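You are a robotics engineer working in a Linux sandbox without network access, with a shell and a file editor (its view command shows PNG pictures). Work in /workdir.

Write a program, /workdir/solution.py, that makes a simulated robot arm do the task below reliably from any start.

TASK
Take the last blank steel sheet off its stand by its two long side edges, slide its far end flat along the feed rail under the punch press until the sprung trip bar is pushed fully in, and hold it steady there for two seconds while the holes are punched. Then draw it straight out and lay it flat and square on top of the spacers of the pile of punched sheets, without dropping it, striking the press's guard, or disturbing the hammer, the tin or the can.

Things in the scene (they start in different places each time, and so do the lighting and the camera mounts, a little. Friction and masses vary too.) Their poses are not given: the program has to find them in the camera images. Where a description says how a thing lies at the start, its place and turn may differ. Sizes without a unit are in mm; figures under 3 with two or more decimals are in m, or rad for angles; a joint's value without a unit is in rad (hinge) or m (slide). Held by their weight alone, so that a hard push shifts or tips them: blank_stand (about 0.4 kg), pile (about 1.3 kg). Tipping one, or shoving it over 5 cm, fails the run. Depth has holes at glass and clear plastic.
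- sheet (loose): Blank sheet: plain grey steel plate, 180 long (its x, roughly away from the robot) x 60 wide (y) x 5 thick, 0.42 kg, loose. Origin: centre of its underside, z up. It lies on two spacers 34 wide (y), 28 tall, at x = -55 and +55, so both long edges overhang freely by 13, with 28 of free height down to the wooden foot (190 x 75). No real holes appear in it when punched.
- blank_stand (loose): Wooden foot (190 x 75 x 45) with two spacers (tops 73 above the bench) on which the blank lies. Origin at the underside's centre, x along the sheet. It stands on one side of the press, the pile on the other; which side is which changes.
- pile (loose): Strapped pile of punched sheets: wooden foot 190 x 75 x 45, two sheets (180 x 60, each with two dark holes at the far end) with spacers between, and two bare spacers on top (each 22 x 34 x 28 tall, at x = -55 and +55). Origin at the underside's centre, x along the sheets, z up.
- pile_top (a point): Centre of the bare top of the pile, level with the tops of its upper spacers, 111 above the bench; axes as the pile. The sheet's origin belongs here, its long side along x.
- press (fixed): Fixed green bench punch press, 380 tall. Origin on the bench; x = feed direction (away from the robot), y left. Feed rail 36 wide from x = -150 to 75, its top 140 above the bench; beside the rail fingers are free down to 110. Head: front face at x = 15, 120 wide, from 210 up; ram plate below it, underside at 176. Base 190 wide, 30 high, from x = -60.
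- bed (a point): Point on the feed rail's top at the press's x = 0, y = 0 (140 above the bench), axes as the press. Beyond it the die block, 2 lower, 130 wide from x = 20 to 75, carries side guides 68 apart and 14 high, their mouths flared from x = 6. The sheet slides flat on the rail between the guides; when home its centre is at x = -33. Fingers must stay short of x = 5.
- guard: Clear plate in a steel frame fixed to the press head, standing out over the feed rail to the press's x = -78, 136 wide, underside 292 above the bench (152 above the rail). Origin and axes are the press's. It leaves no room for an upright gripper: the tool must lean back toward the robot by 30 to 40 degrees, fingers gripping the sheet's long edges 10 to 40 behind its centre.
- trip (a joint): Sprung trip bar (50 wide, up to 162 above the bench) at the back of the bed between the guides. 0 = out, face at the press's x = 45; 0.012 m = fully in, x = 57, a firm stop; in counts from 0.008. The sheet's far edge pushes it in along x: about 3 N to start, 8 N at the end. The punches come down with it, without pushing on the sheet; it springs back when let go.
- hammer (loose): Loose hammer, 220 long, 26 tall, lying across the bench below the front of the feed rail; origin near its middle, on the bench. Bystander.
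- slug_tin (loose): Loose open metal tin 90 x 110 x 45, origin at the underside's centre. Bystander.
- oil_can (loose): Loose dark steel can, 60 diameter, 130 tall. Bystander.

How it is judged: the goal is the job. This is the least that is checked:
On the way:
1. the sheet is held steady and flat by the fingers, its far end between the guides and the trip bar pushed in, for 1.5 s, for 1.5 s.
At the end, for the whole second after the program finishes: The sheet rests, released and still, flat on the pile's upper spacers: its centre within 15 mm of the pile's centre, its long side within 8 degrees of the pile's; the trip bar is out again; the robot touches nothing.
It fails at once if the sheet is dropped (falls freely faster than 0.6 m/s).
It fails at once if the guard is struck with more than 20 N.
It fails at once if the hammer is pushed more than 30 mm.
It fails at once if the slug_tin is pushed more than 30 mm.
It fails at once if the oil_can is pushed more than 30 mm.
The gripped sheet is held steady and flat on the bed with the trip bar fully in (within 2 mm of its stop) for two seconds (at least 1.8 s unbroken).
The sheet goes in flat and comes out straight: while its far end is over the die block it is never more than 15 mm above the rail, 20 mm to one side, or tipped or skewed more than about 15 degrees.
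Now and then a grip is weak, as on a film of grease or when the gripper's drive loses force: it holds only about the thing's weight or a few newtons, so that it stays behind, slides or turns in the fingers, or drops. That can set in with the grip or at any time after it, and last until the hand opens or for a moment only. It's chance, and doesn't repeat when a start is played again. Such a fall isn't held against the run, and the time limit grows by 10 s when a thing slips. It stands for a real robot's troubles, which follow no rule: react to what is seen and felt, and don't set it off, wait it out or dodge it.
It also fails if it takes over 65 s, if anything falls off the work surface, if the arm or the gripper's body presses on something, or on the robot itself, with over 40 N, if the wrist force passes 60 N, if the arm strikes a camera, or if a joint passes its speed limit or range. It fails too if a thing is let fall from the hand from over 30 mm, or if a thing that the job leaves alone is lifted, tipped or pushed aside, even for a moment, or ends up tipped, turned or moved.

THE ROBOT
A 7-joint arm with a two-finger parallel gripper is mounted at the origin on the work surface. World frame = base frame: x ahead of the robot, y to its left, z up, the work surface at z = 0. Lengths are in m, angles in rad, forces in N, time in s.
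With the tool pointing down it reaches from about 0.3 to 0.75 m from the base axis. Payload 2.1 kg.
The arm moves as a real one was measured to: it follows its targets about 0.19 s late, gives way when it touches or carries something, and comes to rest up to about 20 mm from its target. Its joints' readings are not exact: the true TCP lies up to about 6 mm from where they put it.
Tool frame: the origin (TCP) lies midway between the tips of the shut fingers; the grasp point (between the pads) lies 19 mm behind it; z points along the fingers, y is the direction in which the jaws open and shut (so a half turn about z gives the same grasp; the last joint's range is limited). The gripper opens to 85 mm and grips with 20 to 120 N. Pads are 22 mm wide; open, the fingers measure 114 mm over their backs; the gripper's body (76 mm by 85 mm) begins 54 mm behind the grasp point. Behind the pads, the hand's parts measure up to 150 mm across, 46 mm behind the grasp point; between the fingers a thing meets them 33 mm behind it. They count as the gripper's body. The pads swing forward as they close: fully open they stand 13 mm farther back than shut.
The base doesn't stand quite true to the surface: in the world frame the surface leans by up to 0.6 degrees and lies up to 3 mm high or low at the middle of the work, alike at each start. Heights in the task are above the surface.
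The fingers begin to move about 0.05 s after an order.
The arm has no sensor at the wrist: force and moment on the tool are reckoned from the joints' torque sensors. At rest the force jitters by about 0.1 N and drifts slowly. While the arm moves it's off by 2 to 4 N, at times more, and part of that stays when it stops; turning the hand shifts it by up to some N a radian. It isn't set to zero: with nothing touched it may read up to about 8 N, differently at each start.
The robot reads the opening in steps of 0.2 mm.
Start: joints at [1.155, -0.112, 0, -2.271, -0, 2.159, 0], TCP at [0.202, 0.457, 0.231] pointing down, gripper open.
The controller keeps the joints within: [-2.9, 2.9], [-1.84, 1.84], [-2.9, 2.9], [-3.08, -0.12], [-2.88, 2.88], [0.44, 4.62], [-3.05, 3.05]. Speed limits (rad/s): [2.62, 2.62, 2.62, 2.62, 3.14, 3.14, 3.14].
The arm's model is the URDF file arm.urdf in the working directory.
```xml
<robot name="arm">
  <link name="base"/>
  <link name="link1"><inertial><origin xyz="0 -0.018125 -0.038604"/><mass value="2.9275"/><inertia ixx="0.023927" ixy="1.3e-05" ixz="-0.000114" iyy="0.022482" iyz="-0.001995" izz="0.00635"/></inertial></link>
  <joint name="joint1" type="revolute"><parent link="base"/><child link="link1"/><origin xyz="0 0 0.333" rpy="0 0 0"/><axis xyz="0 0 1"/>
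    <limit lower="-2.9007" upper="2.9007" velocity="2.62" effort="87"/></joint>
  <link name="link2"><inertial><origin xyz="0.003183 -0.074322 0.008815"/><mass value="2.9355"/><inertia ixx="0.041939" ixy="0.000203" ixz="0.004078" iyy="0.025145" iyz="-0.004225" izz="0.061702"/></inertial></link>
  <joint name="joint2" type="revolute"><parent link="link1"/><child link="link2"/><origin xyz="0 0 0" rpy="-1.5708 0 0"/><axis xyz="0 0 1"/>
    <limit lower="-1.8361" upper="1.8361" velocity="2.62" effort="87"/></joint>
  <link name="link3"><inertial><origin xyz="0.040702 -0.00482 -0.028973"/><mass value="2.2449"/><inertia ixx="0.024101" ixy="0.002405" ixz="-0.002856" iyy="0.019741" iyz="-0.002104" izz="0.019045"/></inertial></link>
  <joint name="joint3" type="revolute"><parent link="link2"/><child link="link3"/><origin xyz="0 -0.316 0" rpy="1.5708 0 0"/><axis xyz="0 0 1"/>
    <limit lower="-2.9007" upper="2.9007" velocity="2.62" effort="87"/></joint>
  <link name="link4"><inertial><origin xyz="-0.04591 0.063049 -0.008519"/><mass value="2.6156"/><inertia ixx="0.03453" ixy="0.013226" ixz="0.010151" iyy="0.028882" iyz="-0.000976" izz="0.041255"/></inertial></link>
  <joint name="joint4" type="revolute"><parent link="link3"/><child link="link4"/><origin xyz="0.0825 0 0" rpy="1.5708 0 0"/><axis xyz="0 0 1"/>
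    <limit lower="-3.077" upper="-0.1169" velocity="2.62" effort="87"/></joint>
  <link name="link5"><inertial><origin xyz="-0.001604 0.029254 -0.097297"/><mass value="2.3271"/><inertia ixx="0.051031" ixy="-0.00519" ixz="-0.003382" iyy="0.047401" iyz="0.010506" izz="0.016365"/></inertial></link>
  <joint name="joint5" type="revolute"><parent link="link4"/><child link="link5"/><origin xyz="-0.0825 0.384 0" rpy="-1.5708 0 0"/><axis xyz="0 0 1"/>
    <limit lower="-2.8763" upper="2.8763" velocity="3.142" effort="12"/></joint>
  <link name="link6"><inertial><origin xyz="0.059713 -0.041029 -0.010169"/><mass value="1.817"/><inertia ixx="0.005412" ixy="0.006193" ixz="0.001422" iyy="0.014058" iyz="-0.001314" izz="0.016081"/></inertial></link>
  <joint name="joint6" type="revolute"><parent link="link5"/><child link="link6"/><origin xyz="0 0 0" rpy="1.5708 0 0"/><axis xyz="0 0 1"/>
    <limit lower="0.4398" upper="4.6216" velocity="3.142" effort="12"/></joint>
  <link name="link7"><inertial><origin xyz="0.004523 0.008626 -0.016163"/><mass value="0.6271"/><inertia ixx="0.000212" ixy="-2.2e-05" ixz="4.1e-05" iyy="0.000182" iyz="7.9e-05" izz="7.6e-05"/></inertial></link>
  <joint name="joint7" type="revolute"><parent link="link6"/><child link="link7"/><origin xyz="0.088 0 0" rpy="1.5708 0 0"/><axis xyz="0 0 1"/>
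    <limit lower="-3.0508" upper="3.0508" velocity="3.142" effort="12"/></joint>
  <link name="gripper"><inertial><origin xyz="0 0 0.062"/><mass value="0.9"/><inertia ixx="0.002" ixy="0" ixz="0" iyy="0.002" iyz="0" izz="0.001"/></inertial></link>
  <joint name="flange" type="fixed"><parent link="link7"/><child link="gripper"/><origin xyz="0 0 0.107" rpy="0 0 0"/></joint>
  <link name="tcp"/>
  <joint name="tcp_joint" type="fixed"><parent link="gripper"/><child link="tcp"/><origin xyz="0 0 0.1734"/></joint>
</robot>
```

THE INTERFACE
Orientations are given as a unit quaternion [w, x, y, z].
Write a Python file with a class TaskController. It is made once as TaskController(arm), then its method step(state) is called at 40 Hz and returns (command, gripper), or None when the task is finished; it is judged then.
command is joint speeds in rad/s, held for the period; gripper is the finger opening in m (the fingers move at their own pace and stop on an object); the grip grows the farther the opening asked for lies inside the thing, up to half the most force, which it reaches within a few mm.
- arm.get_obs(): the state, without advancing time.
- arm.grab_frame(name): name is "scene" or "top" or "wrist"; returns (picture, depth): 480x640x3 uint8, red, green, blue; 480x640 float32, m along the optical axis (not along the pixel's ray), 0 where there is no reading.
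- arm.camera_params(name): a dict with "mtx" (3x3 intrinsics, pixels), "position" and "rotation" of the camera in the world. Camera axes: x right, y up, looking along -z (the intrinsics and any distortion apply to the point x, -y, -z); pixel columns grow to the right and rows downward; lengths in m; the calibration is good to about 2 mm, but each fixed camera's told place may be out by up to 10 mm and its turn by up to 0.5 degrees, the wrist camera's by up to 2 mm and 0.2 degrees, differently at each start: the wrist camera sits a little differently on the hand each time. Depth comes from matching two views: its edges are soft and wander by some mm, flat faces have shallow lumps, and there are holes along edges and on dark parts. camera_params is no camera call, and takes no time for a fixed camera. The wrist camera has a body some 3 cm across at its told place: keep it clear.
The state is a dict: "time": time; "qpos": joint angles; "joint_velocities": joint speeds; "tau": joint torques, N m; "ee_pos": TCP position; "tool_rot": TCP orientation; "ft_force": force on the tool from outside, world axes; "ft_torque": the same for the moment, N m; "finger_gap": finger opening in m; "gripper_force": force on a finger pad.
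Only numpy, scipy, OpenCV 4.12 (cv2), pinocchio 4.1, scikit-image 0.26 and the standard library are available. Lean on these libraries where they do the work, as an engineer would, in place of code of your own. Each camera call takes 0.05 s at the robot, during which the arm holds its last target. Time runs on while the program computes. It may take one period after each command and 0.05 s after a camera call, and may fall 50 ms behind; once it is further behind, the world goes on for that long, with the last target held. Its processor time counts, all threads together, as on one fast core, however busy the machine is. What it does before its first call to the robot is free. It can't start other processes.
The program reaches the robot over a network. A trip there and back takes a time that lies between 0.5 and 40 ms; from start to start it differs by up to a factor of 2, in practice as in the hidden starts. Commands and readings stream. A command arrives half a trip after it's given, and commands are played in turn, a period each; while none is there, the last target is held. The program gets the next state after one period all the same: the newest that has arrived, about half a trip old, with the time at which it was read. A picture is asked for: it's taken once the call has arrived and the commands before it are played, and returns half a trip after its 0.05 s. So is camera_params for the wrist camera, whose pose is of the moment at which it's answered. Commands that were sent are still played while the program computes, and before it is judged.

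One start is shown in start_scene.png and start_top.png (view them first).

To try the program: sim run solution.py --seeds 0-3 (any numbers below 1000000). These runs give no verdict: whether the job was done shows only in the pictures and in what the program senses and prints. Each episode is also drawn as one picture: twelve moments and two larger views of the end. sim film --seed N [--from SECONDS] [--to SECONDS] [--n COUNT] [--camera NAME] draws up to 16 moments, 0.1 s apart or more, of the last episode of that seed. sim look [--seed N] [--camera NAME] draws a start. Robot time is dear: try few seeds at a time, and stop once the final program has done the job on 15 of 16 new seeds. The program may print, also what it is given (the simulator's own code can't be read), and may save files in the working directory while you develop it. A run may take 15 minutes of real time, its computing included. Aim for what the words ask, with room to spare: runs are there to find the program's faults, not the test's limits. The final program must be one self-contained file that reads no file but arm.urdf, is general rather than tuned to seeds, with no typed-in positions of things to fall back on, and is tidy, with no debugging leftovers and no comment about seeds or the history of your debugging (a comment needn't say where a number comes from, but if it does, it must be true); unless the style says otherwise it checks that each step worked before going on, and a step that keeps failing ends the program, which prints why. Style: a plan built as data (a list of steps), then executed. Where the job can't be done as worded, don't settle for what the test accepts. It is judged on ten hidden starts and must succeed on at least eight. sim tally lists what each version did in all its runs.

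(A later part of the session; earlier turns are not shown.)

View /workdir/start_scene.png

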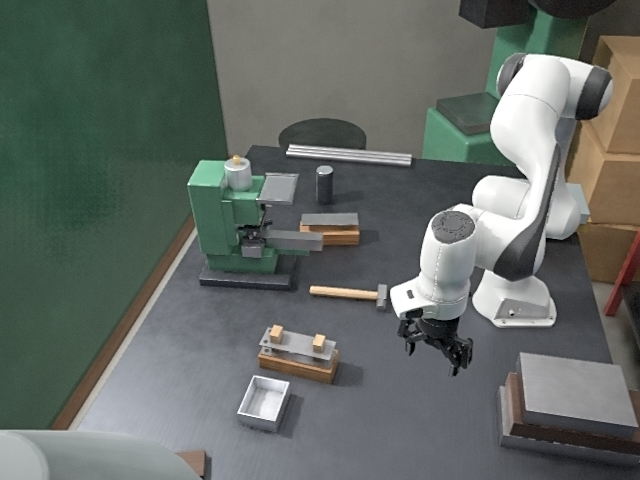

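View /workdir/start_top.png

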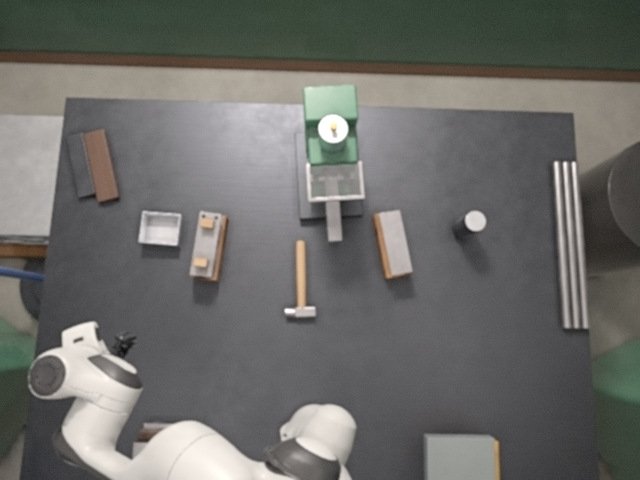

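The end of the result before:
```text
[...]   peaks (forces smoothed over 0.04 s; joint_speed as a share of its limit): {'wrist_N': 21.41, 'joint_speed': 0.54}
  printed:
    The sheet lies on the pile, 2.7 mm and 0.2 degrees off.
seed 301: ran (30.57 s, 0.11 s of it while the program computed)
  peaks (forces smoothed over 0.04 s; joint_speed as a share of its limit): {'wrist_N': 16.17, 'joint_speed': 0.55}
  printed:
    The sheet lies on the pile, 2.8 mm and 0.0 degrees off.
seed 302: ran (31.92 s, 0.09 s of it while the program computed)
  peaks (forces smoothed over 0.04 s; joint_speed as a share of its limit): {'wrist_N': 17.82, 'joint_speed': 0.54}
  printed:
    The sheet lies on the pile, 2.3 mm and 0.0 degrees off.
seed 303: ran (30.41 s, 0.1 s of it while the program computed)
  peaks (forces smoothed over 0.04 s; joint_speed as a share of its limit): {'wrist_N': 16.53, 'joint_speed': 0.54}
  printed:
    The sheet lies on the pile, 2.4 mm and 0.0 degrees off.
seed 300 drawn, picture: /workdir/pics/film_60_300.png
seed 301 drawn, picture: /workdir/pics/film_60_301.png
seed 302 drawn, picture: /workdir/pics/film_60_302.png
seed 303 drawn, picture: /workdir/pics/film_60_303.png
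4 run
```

View /workdir/pics/film_60_300.png

View /workdir/pics/film_60_302.png

```bash
cd /workdir && sed -n 322,697p solution.py
```

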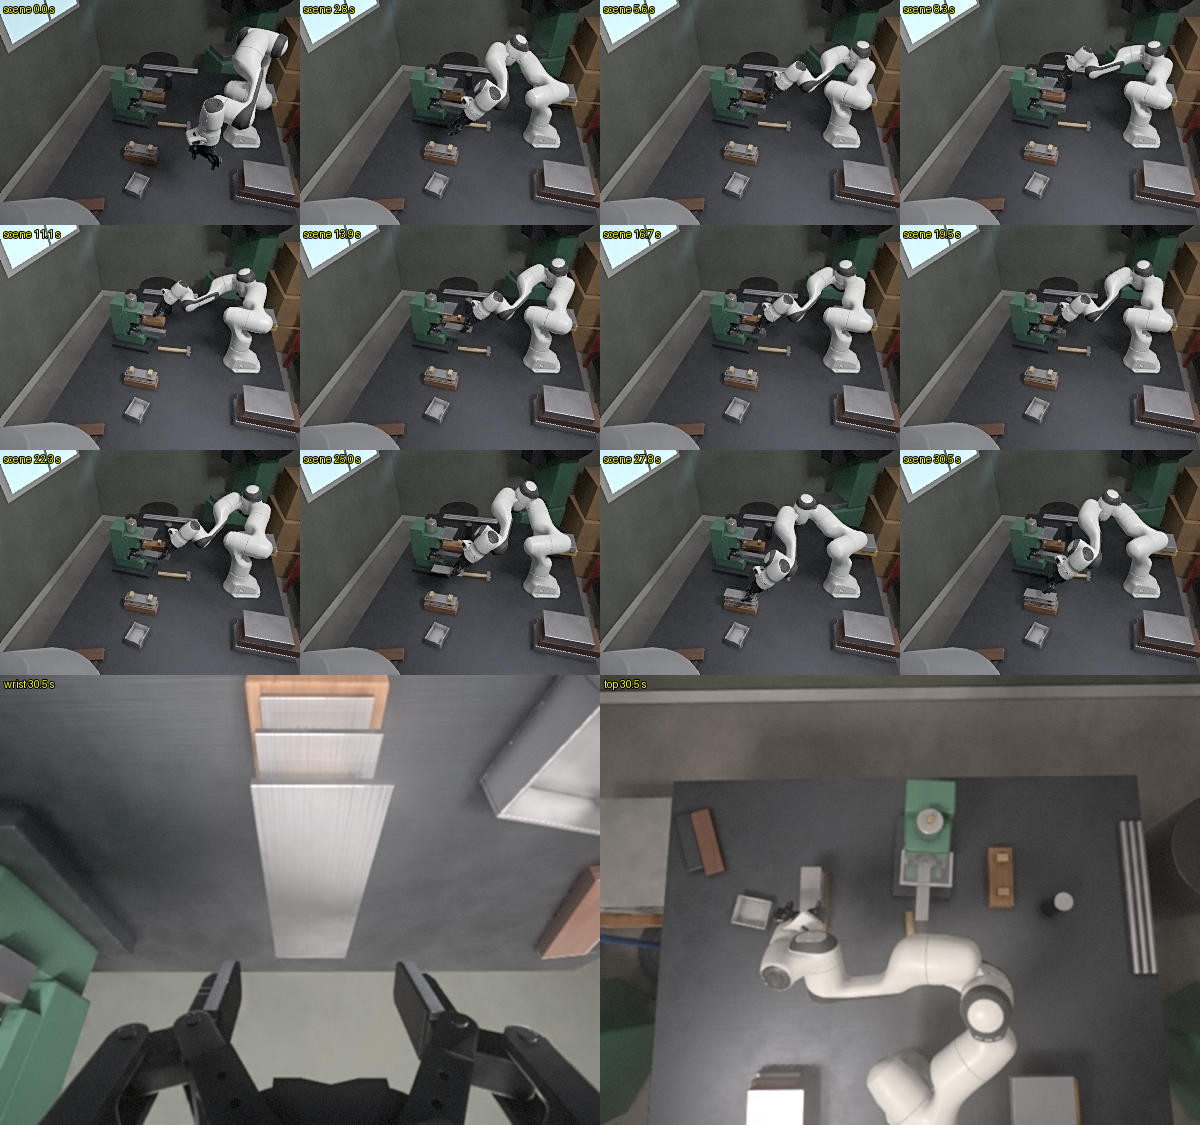

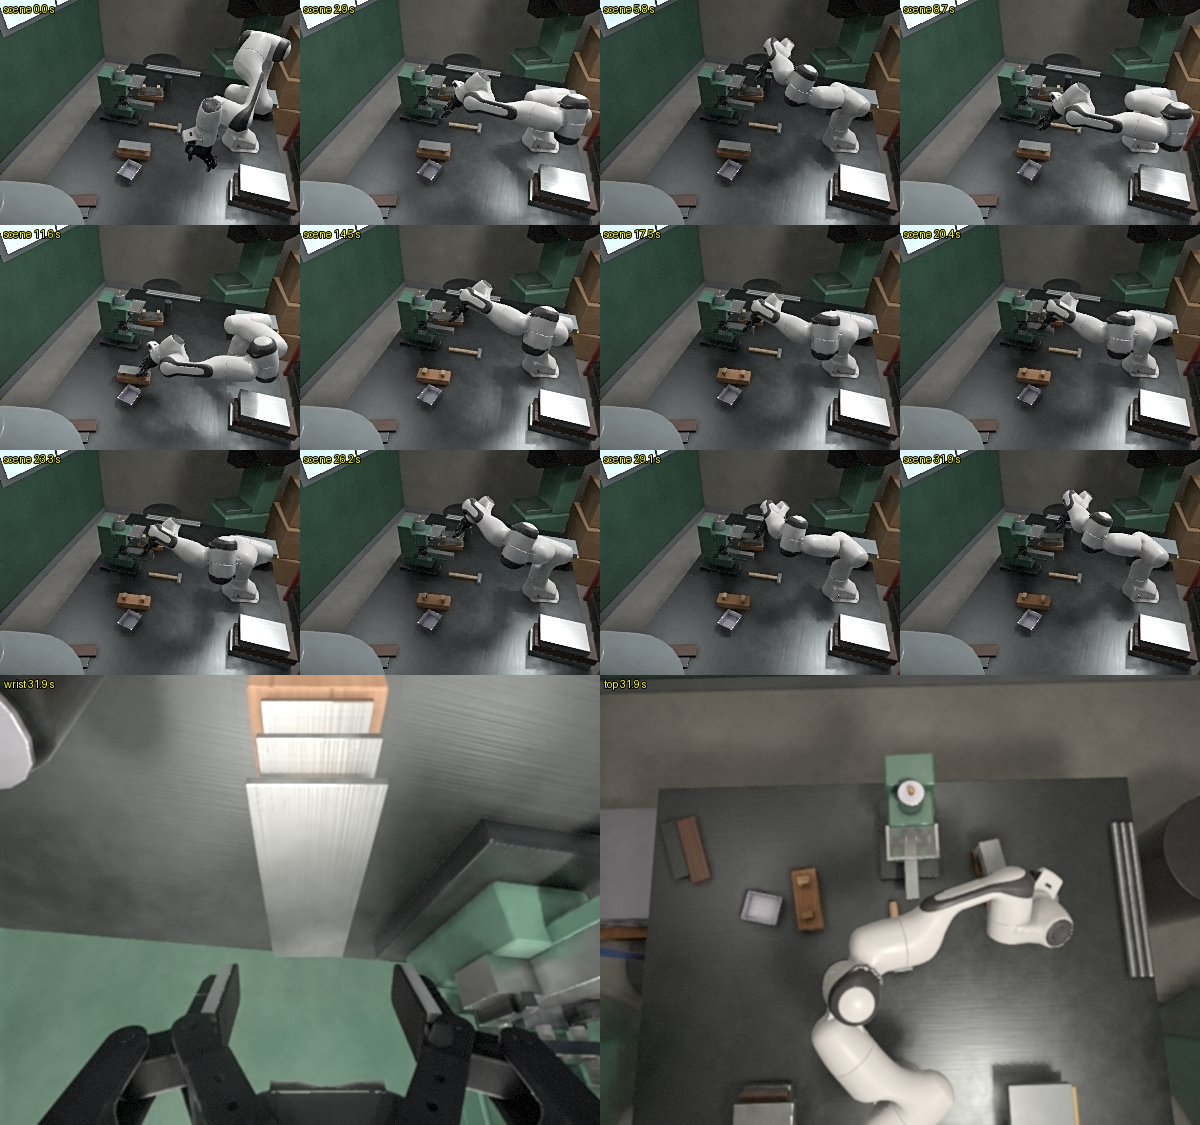

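```text
        (5, (0, 0, -0.22), 0.06), (5, (0, 0.03, -0.16), 0.05), (5, (0, 0.07, -0.10), 0.04),
        (5, (0, 0.08, -0.05), 0.045), (5, (0, 0.075, 0), 0.055), (6, (0, 0, 0), 0.055),
        (6, (0.088, 0.03, 0), 0.05), (6, (0.088, -0.01, 0), 0.05), (7, (0, 0, 0.07), 0.046),
        (7, (0.052, 0.052, 0.085), 0.026), (7, (0, 0, 0.13), 0.043), (7, (0, 0, 0.18), 0.043)]

    def __init__(self):
        self.model = pin.buildModelFromUrdf("arm.urdf")
        self.data = self.model.createData()
        self.tcp = self.model.getFrameId("tcp")

    def tool(self, q):
        pin.framesForwardKinematics(self.model, self.data, q)
        return self.data.oMf[self.tcp].copy()

    def jacobian(self, q, frame="tcp"):
        return pin.computeFrameJacobian(self.model, self.data, q, self.model.getFrameId(frame),
                                        pin.LOCAL_WORLD_ALIGNED)

    def solve(self, goal, q, elbow_pull=0.0):
        """Joints near q for the tool at goal, the elbow drawn part of the way to its usual height."""
        step = np.zeros(7)
        step[1] = min(elbow_pull, 1) * (self.ELBOW_LEFT[1] - q[1])
        for _ in range(40):
            jac = self.jacobian(q)
            error = pose_error(goal, self.tool(q))
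            step += jac.T @ np.linalg.solve(jac @ jac.T + 1e-5 * np.eye(6), error - jac @ step)
            size = abs(step).max()
            q, step = q + step * 0.3 / max(size, 0.3), np.zeros(7)
            if size < 1e-5:
                break
        inside = (q > self.model.lowerPositionLimit + 0.06) & (q < self.model.upperPositionLimit - 0.06)
        require(size < 1e-3 and inside.all(), "a pose is out of reach")
        return q

    def posture(self, goal, elbow_left):
        q = self.ELBOW_LEFT * (1 if elbow_left else self.MIRROR)
        q[0] += np.arctan2(goal.translation[1], goal.translation[0])
        for _ in range(4):
            q = self.solve(goal, q, 1)
        return q

    def clearance(self, q, bed):
        """The least distance between the arm and the press."""
        pin.forwardKinematics(self.model, self.data, q)
        centres = np.array([bed.actInv(self.data.oMi[j].act(np.array(c, float))) for j, c, _ in self.BALLS])
        gaps = [np.linalg.norm(centres - np.clip(centres, *box), axis=1) for box in PRESS_BOXES]
        return (np.array(gaps) - [radius for *_, radius in self.BALLS]).min()

    def inertial_torque(self, q, velocity, acceleration):
        return (pin.rnea(self.model, self.data, q, velocity, acceleration).copy()
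                - pin.computeGeneralizedGravity(self.model, self.data, q))


class Servo:
    """Makes the soft, sticky arm follow a joint reference.

    The arm acts as a spring and damper between its target and its joints. The torque that the
    reference needs is turned into a lead of the target, and an integrated wrench does the rest.
    """

    JOINT_SPRING = np.diag([40.0, 30, 50, 25, 35, 25, 10])
    FLANGE_SPRING = np.diag([400.0, 400, 400, 15, 15, 15])
    JOINT_DAMPER = np.diag([4.4, 6.8, 5.4, 5.2, 3.2, 2.0, 0.95])
    FLANGE_DAMPER = np.diag([37.0, 37, 37, 2, 2, 2])
    ROTOR_INERTIA = np.array([0.18, 0.12, 0.15, 0.10, 0.05, 0.05, 0.05])
    FRICTION = np.array([0.75, 0.7, 0.75, 0.85, 0.65, 0.7, 0.38])
    DELAY = 4                   # periods
    PROPORTIONAL_GAIN = 0.7
    INTEGRAL_GAIN = 3.0         # 1/s
    DERIVATIVE_GAIN = 0.06      # s
    DEAD_BAND = np.repeat([0.0003, 0.002], 3)
    WRENCH_LIMIT = np.repeat([30.0, 6.0], 3)

    def __init__(self, kinematics, q):
        self.kin = kinematics
        self.q, self.target = q.copy(), q.copy()
        self.history = deque([q.copy()] * (self.DELAY + 1), maxlen=self.DELAY + 1)
        self.sliding = np.zeros(7)      # the way each joint last moved, -1 to 1
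        self.wrench = np.zeros(6)
        self.free_wrench = np.zeros(6)  # the wrench when the arm last came to rest in the air
        self.load = np.zeros(6)         # the wrench that carries the sheet
        self.error = np.zeros(6)
        self.steer = np.eye(6)          # picks the part of the error that is corrected

    def command(self, measured, measured_velocity):
        q, (before, last) = self.q, list(self.history)[-2:]
        velocity = (q - last) / DT
        acceleration = np.clip((q - 2 * last + before) / DT ** 2, -6, 6)
        self.history.append(q.copy())
        self.sliding = np.clip(self.sliding + (q - last) / 0.001, -1, 1)

        jac, flange = self.kin.jacobian(q), self.kin.jacobian(q, "gripper")
        give = np.linalg.inv(self.JOINT_SPRING + flange.T @ self.FLANGE_SPRING @ flange)
        stiffness = self.steer @ np.linalg.solve(jac @ give @ jac.T, self.steer)
        self.error = pose_error(self.kin.tool(self.history[0]), self.kin.tool(measured))
        error = self.error - np.clip(self.error, -self.DEAD_BAND, self.DEAD_BAND)
        error_rate = jac @ ((self.history[1] - self.history[0]) / DT - measured_velocity)
        self.wrench = np.clip(self.wrench + self.INTEGRAL_GAIN * DT * stiffness @ error,
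                              -self.WRENCH_LIMIT, self.WRENCH_LIMIT)
        correction = stiffness @ (self.PROPORTIONAL_GAIN * error + self.DERIVATIVE_GAIN * error_rate)
        torque = (self.kin.inertial_torque(q, velocity, acceleration) + self.ROTOR_INERTIA * acceleration
                  + (self.JOINT_DAMPER + flange.T @ self.FLANGE_DAMPER @ flange) @ velocity
                  + self.FRICTION * self.sliding
                  + jac.T @ (self.wrench + self.load + correction))

        model = self.kin.model
        goal = np.clip(q + give @ torque, model.lowerPositionLimit + 0.02, model.upperPositionLimit - 0.02)
        speed = (goal - self.target) / DT
        speed /= max(1, (abs(speed) / (0.8 * model.velocityLimit)).max())
        self.target = self.target + speed * DT
        return speed

    def stop_at(self, q):
        self.q = q.copy()
        self.history.extend([self.q] * len(self.history))

    def let_up(self, q):
        """Stop where the arm is, and drop the force that has built up against an obstacle."""
        self.stop_at(q)
        self.wrench = self.free_wrench.copy()

    def freeze(self, q):
        """Stop where the arm is, keep up the present force, and correct nothing more."""
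        self.stop_at(q)
        self.sliding = np.zeros(7)
        self.steer = np.zeros((6, 6))

    def yield_along(self, *directions):
        """Leave the position along these perpendicular directions to what the sheet touches."""
        self.steer = np.eye(6)
        for direction in directions:
            self.steer[:3, :3] -= np.outer(direction, direction)


def ease(u):
    """A smooth step from 0 to 1; its greatest acceleration is 5.8."""
    u = np.clip(u, 0, 1)
    return u ** 3 * (10 - 15 * u + 6 * u * u)


def timed(knots, duration):
    """Joints for each period along evenly timed knots, slowed where a joint would be too fast."""
    top_speeds = np.array([1.4, 1.0, 1.4, 1.4, 1.6, 1.6, 1.6])
    gaps = np.maximum(duration / (len(knots) - 1), abs(np.diff(knots, axis=0) / top_speeds).max(axis=1))
    times = np.r_[0, np.cumsum(ndimage.gaussian_filter1d(ndimage.maximum_filter1d(gaps, 3), 2))]
    return CubicSpline(times, knots, bc_type="clamped")(np.linspace(0, times[-1], int(times[-1] / DT) + 2)[1:])


def plan_path(kin, q, waypoints, acceleration):
    """Joints for each period along straight legs with rounded corners."""
    start = previous = kin.tool(q)
    legs, end, last_duration = [], 0.0, 0.0
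    for waypoint in waypoints:
        move = pose_error(waypoint, previous)
        length = np.linalg.norm(move * (1, 1, 1, 0.2, 0.2, 0.2))
        duration = max(np.sqrt(5.8 * length / acceleration), 0.2)
        begin = end - 0.45 * min(duration, last_duration)
        legs.append((move, begin, duration))
        previous, end, last_duration = waypoint, begin + duration, duration
    knots, previous = [q], start
    for time in np.linspace(0, end, int(end / 0.06) + 3)[1:]:
        goal = start
        for move, begin, duration in legs:
            part = move * ease((time - begin) / duration)
            goal = pin.SE3(pin.exp3(part[3:]) @ goal.rotation, goal.translation + part[:3])
        elbow_pull = 12 * np.linalg.norm(goal.translation - previous.translation)
        knots.append(kin.solve(goal, knots[-1], elbow_pull))
        previous = goal
    return timed(knots, end)


def plan_swing(kin, start, goal):
    """Joints for each period from one posture to another, the TCP kept on a straight line."""
    first, last = kin.tool(start).translation, kin.tool(goal).translation
    fractions = ease(np.linspace(0, 1, 25))
    knots = start + np.outer(fractions, goal - start)
    for _ in range(12):
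        knots[1:-1] = ndimage.gaussian_filter1d(knots, 1, axis=0, mode="nearest")[1:-1]
        for q, fraction in zip(knots, fractions):
            q += np.linalg.pinv(kin.jacobian(q)[:3]) @ (first + fraction * (last - first) - kin.tool(q).translation)
    return timed(knots, 1.6)


# ---------------------------------------------------------------------------- the job

class Job:
    """What the program knows of the bench, and the actions that the plan is made of."""

    VIEWS = {       # the tool in the frame of what it looks at: near to where it will work
        "stand": pose(-0.035, 0, 0.075, pitch=-LEAN, roll=np.pi),
        "pile": pose(-0.045, 0, 0.060, pitch=-LEAN, roll=np.pi),
        "bed": pose(-0.125, 0, 0.040, pitch=-LEAN, roll=np.pi)}

    def __init__(self, arm, kinematics, state):
        self.arm, self.kin, self.state = arm, kinematics, state
        self.servo = Servo(self.kin, np.array(state["qpos"]))
        self.wrist = Camera(arm, "wrist")
        self.mount = self.tool().inverse() * self.wrist.told_pose
        self.forces = deque([np.array(state["ft_force"])], maxlen=12)
        self.opening = OPEN
        self.places = {}        # the tops of the stand and of the pile, and the bed
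        self.sheet = None       # the sheet, when last seen lying free
        self.held = None        # the sheet in the tool frame, while it is gripped
        self.handled = False    # whether the fingers have been at the sheet
        self.punched = False
        self.slide_force = 0.0  # the force reading along the rail short of the trip bar

    # ---- senses

    def sense(self, state):
        self.state = state
        self.forces.append(np.array(state["ft_force"]))

    def tool(self):
        return self.kin.tool(np.array(self.state["qpos"]))

    def reference(self):
        return self.kin.tool(self.servo.q)

    def force(self, periods=4):
        return np.mean(list(self.forces)[-periods:], axis=0)

    def push(self, periods=4):
        """The force with which the sheet is pushed into the press."""
        return -self.force(periods) @ self.places["bed"].rotation[:, 0] - self.slide_force

    def gripping(self):
        return abs(self.state["finger_gap"] - SHEET_WIDTH) < 0.005

    def spot(self, place):
        """Where the sheet is laid down on a place."""
        return self.places[place] * pose(ENTRY_X if place == "bed" else 0)

    def on_bed(self):
        """The held sheet in the bed's frame."""
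        return self.places["bed"].inverse() * self.tool() * self.held

    def lies_on(self, place, sheet):
        off = self.places[place].inverse() * sheet
        x, y, z = off.translation
        flat = abs(z) < 0.003 and tilt_of(off) < np.radians(3)
        skew = np.degrees(abs(yaw_of(off)))
        if place == "pile":
            return flat and np.hypot(x, y) < 0.009 and skew < 4
        return flat and abs(y) < 0.012 and skew < 12 and (-0.135 < x < -0.025 if place == "bed" else abs(x) < 0.03)

    def wrist_cloud(self):
        return self.wrist.cloud(self.tool() * self.mount)

    def see_held(self):
        return fit_held_sheet(self.wrist.cloud(self.mount), self.mount)

    def check_grip(self):
        """Look whether the sheet still sits in the fingers as it did at the last look."""
        seen = self.see_held()
        slid = np.linalg.norm(self.held.inverse().translation - seen.inverse().translation)
        turned = np.degrees(tilt_of(self.held.inverse() * seen))
        require(slid < 0.003 and turned < 2.5,
                f"the sheet has slid {1000 * slid:.0f} mm and turned {turned:.0f} degrees in the fingers")
        self.held = seen

    # ---- motions

    def tick(self):
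        yield
        require(self.held is None or self.gripping(), "the sheet has left the fingers")

    def pause(self, duration):
        for _ in range(round(duration / DT)):
            yield from self.tick()

    def follow(self, path, until=None):
        """Play a joint path; stop early, and return True, once until() holds."""
        room = [self.kin.clearance(q, self.places["bed"]) for q in path[::6]]
        require(min(room) > min(0.005, room[0] - 0.002), "the way leads too near the press")
        start_force = self.force()
        for q in path:
            self.servo.q = q
            yield from self.tick()
            if until is not None and until():
                return True
            require(np.linalg.norm(self.force() - start_force) < BUMP_FORCE, "the hand has bumped into something")
        return False

    def move(self, *waypoints, acceleration=0.8):
        yield from self.follow(plan_path(self.kin, self.servo.q, waypoints, acceleration))

    def creep(self, shift, speed, until):
        """Move at an even, slow speed; returns whether until() came true."""
        start, path = self.reference(), [self.servo.q]
        travel = np.cumsum(ease(np.arange(1, np.linalg.norm(shift) / speed / DT + 5) / 8))
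        for fraction in travel / travel[-1]:
            path.append(self.kin.solve(pose(*(shift * fraction)) * start, path[-1]))
        return (yield from self.follow(path[1:] + path[-1:] * 16, until))

    def settle(self, tolerance=0.003):
        """Wait until the tool has come to rest at its reference."""
        yield from self.pause(Servo.DELAY * DT)
        for _ in range(round(1.2 / DT)):
            error = self.servo.steer @ self.servo.error
            speed = self.kin.jacobian(self.servo.q) @ self.state["joint_velocities"]
            if (np.linalg.norm(error[:3]) < tolerance and np.linalg.norm(error[3:]) < 8 * tolerance
                    and np.linalg.norm(speed[:3]) < 0.005):
                break
            yield from self.tick()
        require(np.linalg.norm(error[:3]) < 0.005, "the arm does not reach its goal")
        self.servo.free_wrench = self.servo.wrench.copy()

    def travel(self, goal):
        """Go to a tool pose and stop there; any way across the bench passes in front of the guard."""
        bed = self.places["bed"]
        ends = [bed.inverse() * self.reference(), bed.inverse() * goal]
        waypoints = []
        if abs(ends[0].translation[1] - ends[1].translation[1]) > 0.06:
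            for end in ends:
                x, y, z = end.translation
                lane = -0.205 + 0.145 * end.rotation[0, 2]      # an upright hand keeps farther off
                corner = np.array([min(x, lane), y, max(z, HOVER - 0.015)])
                if np.linalg.norm(corner - end.translation) > 0.02:
                    waypoints.append(bed * pin.SE3(end.rotation, corner))
        yield from self.move(*waypoints, goal)
        yield from self.settle()

    def bear_weight(self, bearing):
        force = np.array([0, 0, SHEET_WEIGHT if bearing else 0])
        lever = self.tool().rotation @ self.held.translation if bearing else np.zeros(3)
        self.servo.load = np.r_[force, np.cross(lever, force)]

    def touch_down(self, goal):
        """Sink to goal, and a little past it, until something pushes back; returns whether it did."""
        start_force = self.force()[2]
        drop = self.reference().translation[2] - goal.translation[2] + 0.005
        return (yield from self.creep(np.array([0, 0, -drop]), 0.018, lambda: self.force()[2] - start_force > 3.5))

    def rest_on_support(self):
        """Leave the held sheet's weight, and its height, to what it lies on."""
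        self.servo.let_up(np.array(self.state["qpos"]))
        self.bear_weight(False)
        self.servo.yield_along(np.array([0, 0, 1.0]))

    def close_fingers(self):
        """Close, slowly over the last millimetres, and look how the sheet sits in the fingers."""
        self.handled = True
        for opening in np.linspace(SHEET_WIDTH + 0.008, SHEET_WIDTH - 0.002, round(0.45 / DT)):
            self.opening = opening
            yield
        self.opening = SHUT
        yield from self.pause(0.25)
        require(self.gripping(), "the fingers did not close on the sheet")
        self.held = self.see_held()

    def open_fingers(self):
        self.held, self.opening = None, OPEN
        self.bear_weight(False)
        self.servo.yield_along()
        for _ in range(round(1.5 / DT)):
            yield
            if self.state["finger_gap"] > OPEN - 0.002:
                return
        raise Fault("the fingers did not open")

    # ---- the steps of the plan

    def survey(self):
        yield
        top = Camera(self.arm, "top")
        self.places = survey_bench(top.cloud(top.told_pose))

    def swing_out(self):
        """Put the elbow out on the side that keeps the wrist clear of the press."""
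        bed = self.places["bed"]
        work = [self.places[place] * tool for place in ("stand", "pile") for tool in (GRIP, self.VIEWS[place])]
        left, right = (min(self.kin.clearance(self.kin.posture(tool, side), bed) for tool in work)
                       for side in (True, False))
        side = np.sign(bed.actInv(self.tool().translation)[1])
        staging = bed * pose(-0.14, 0.24 * side, 0.09, pitch=-LEAN, roll=np.pi)
```

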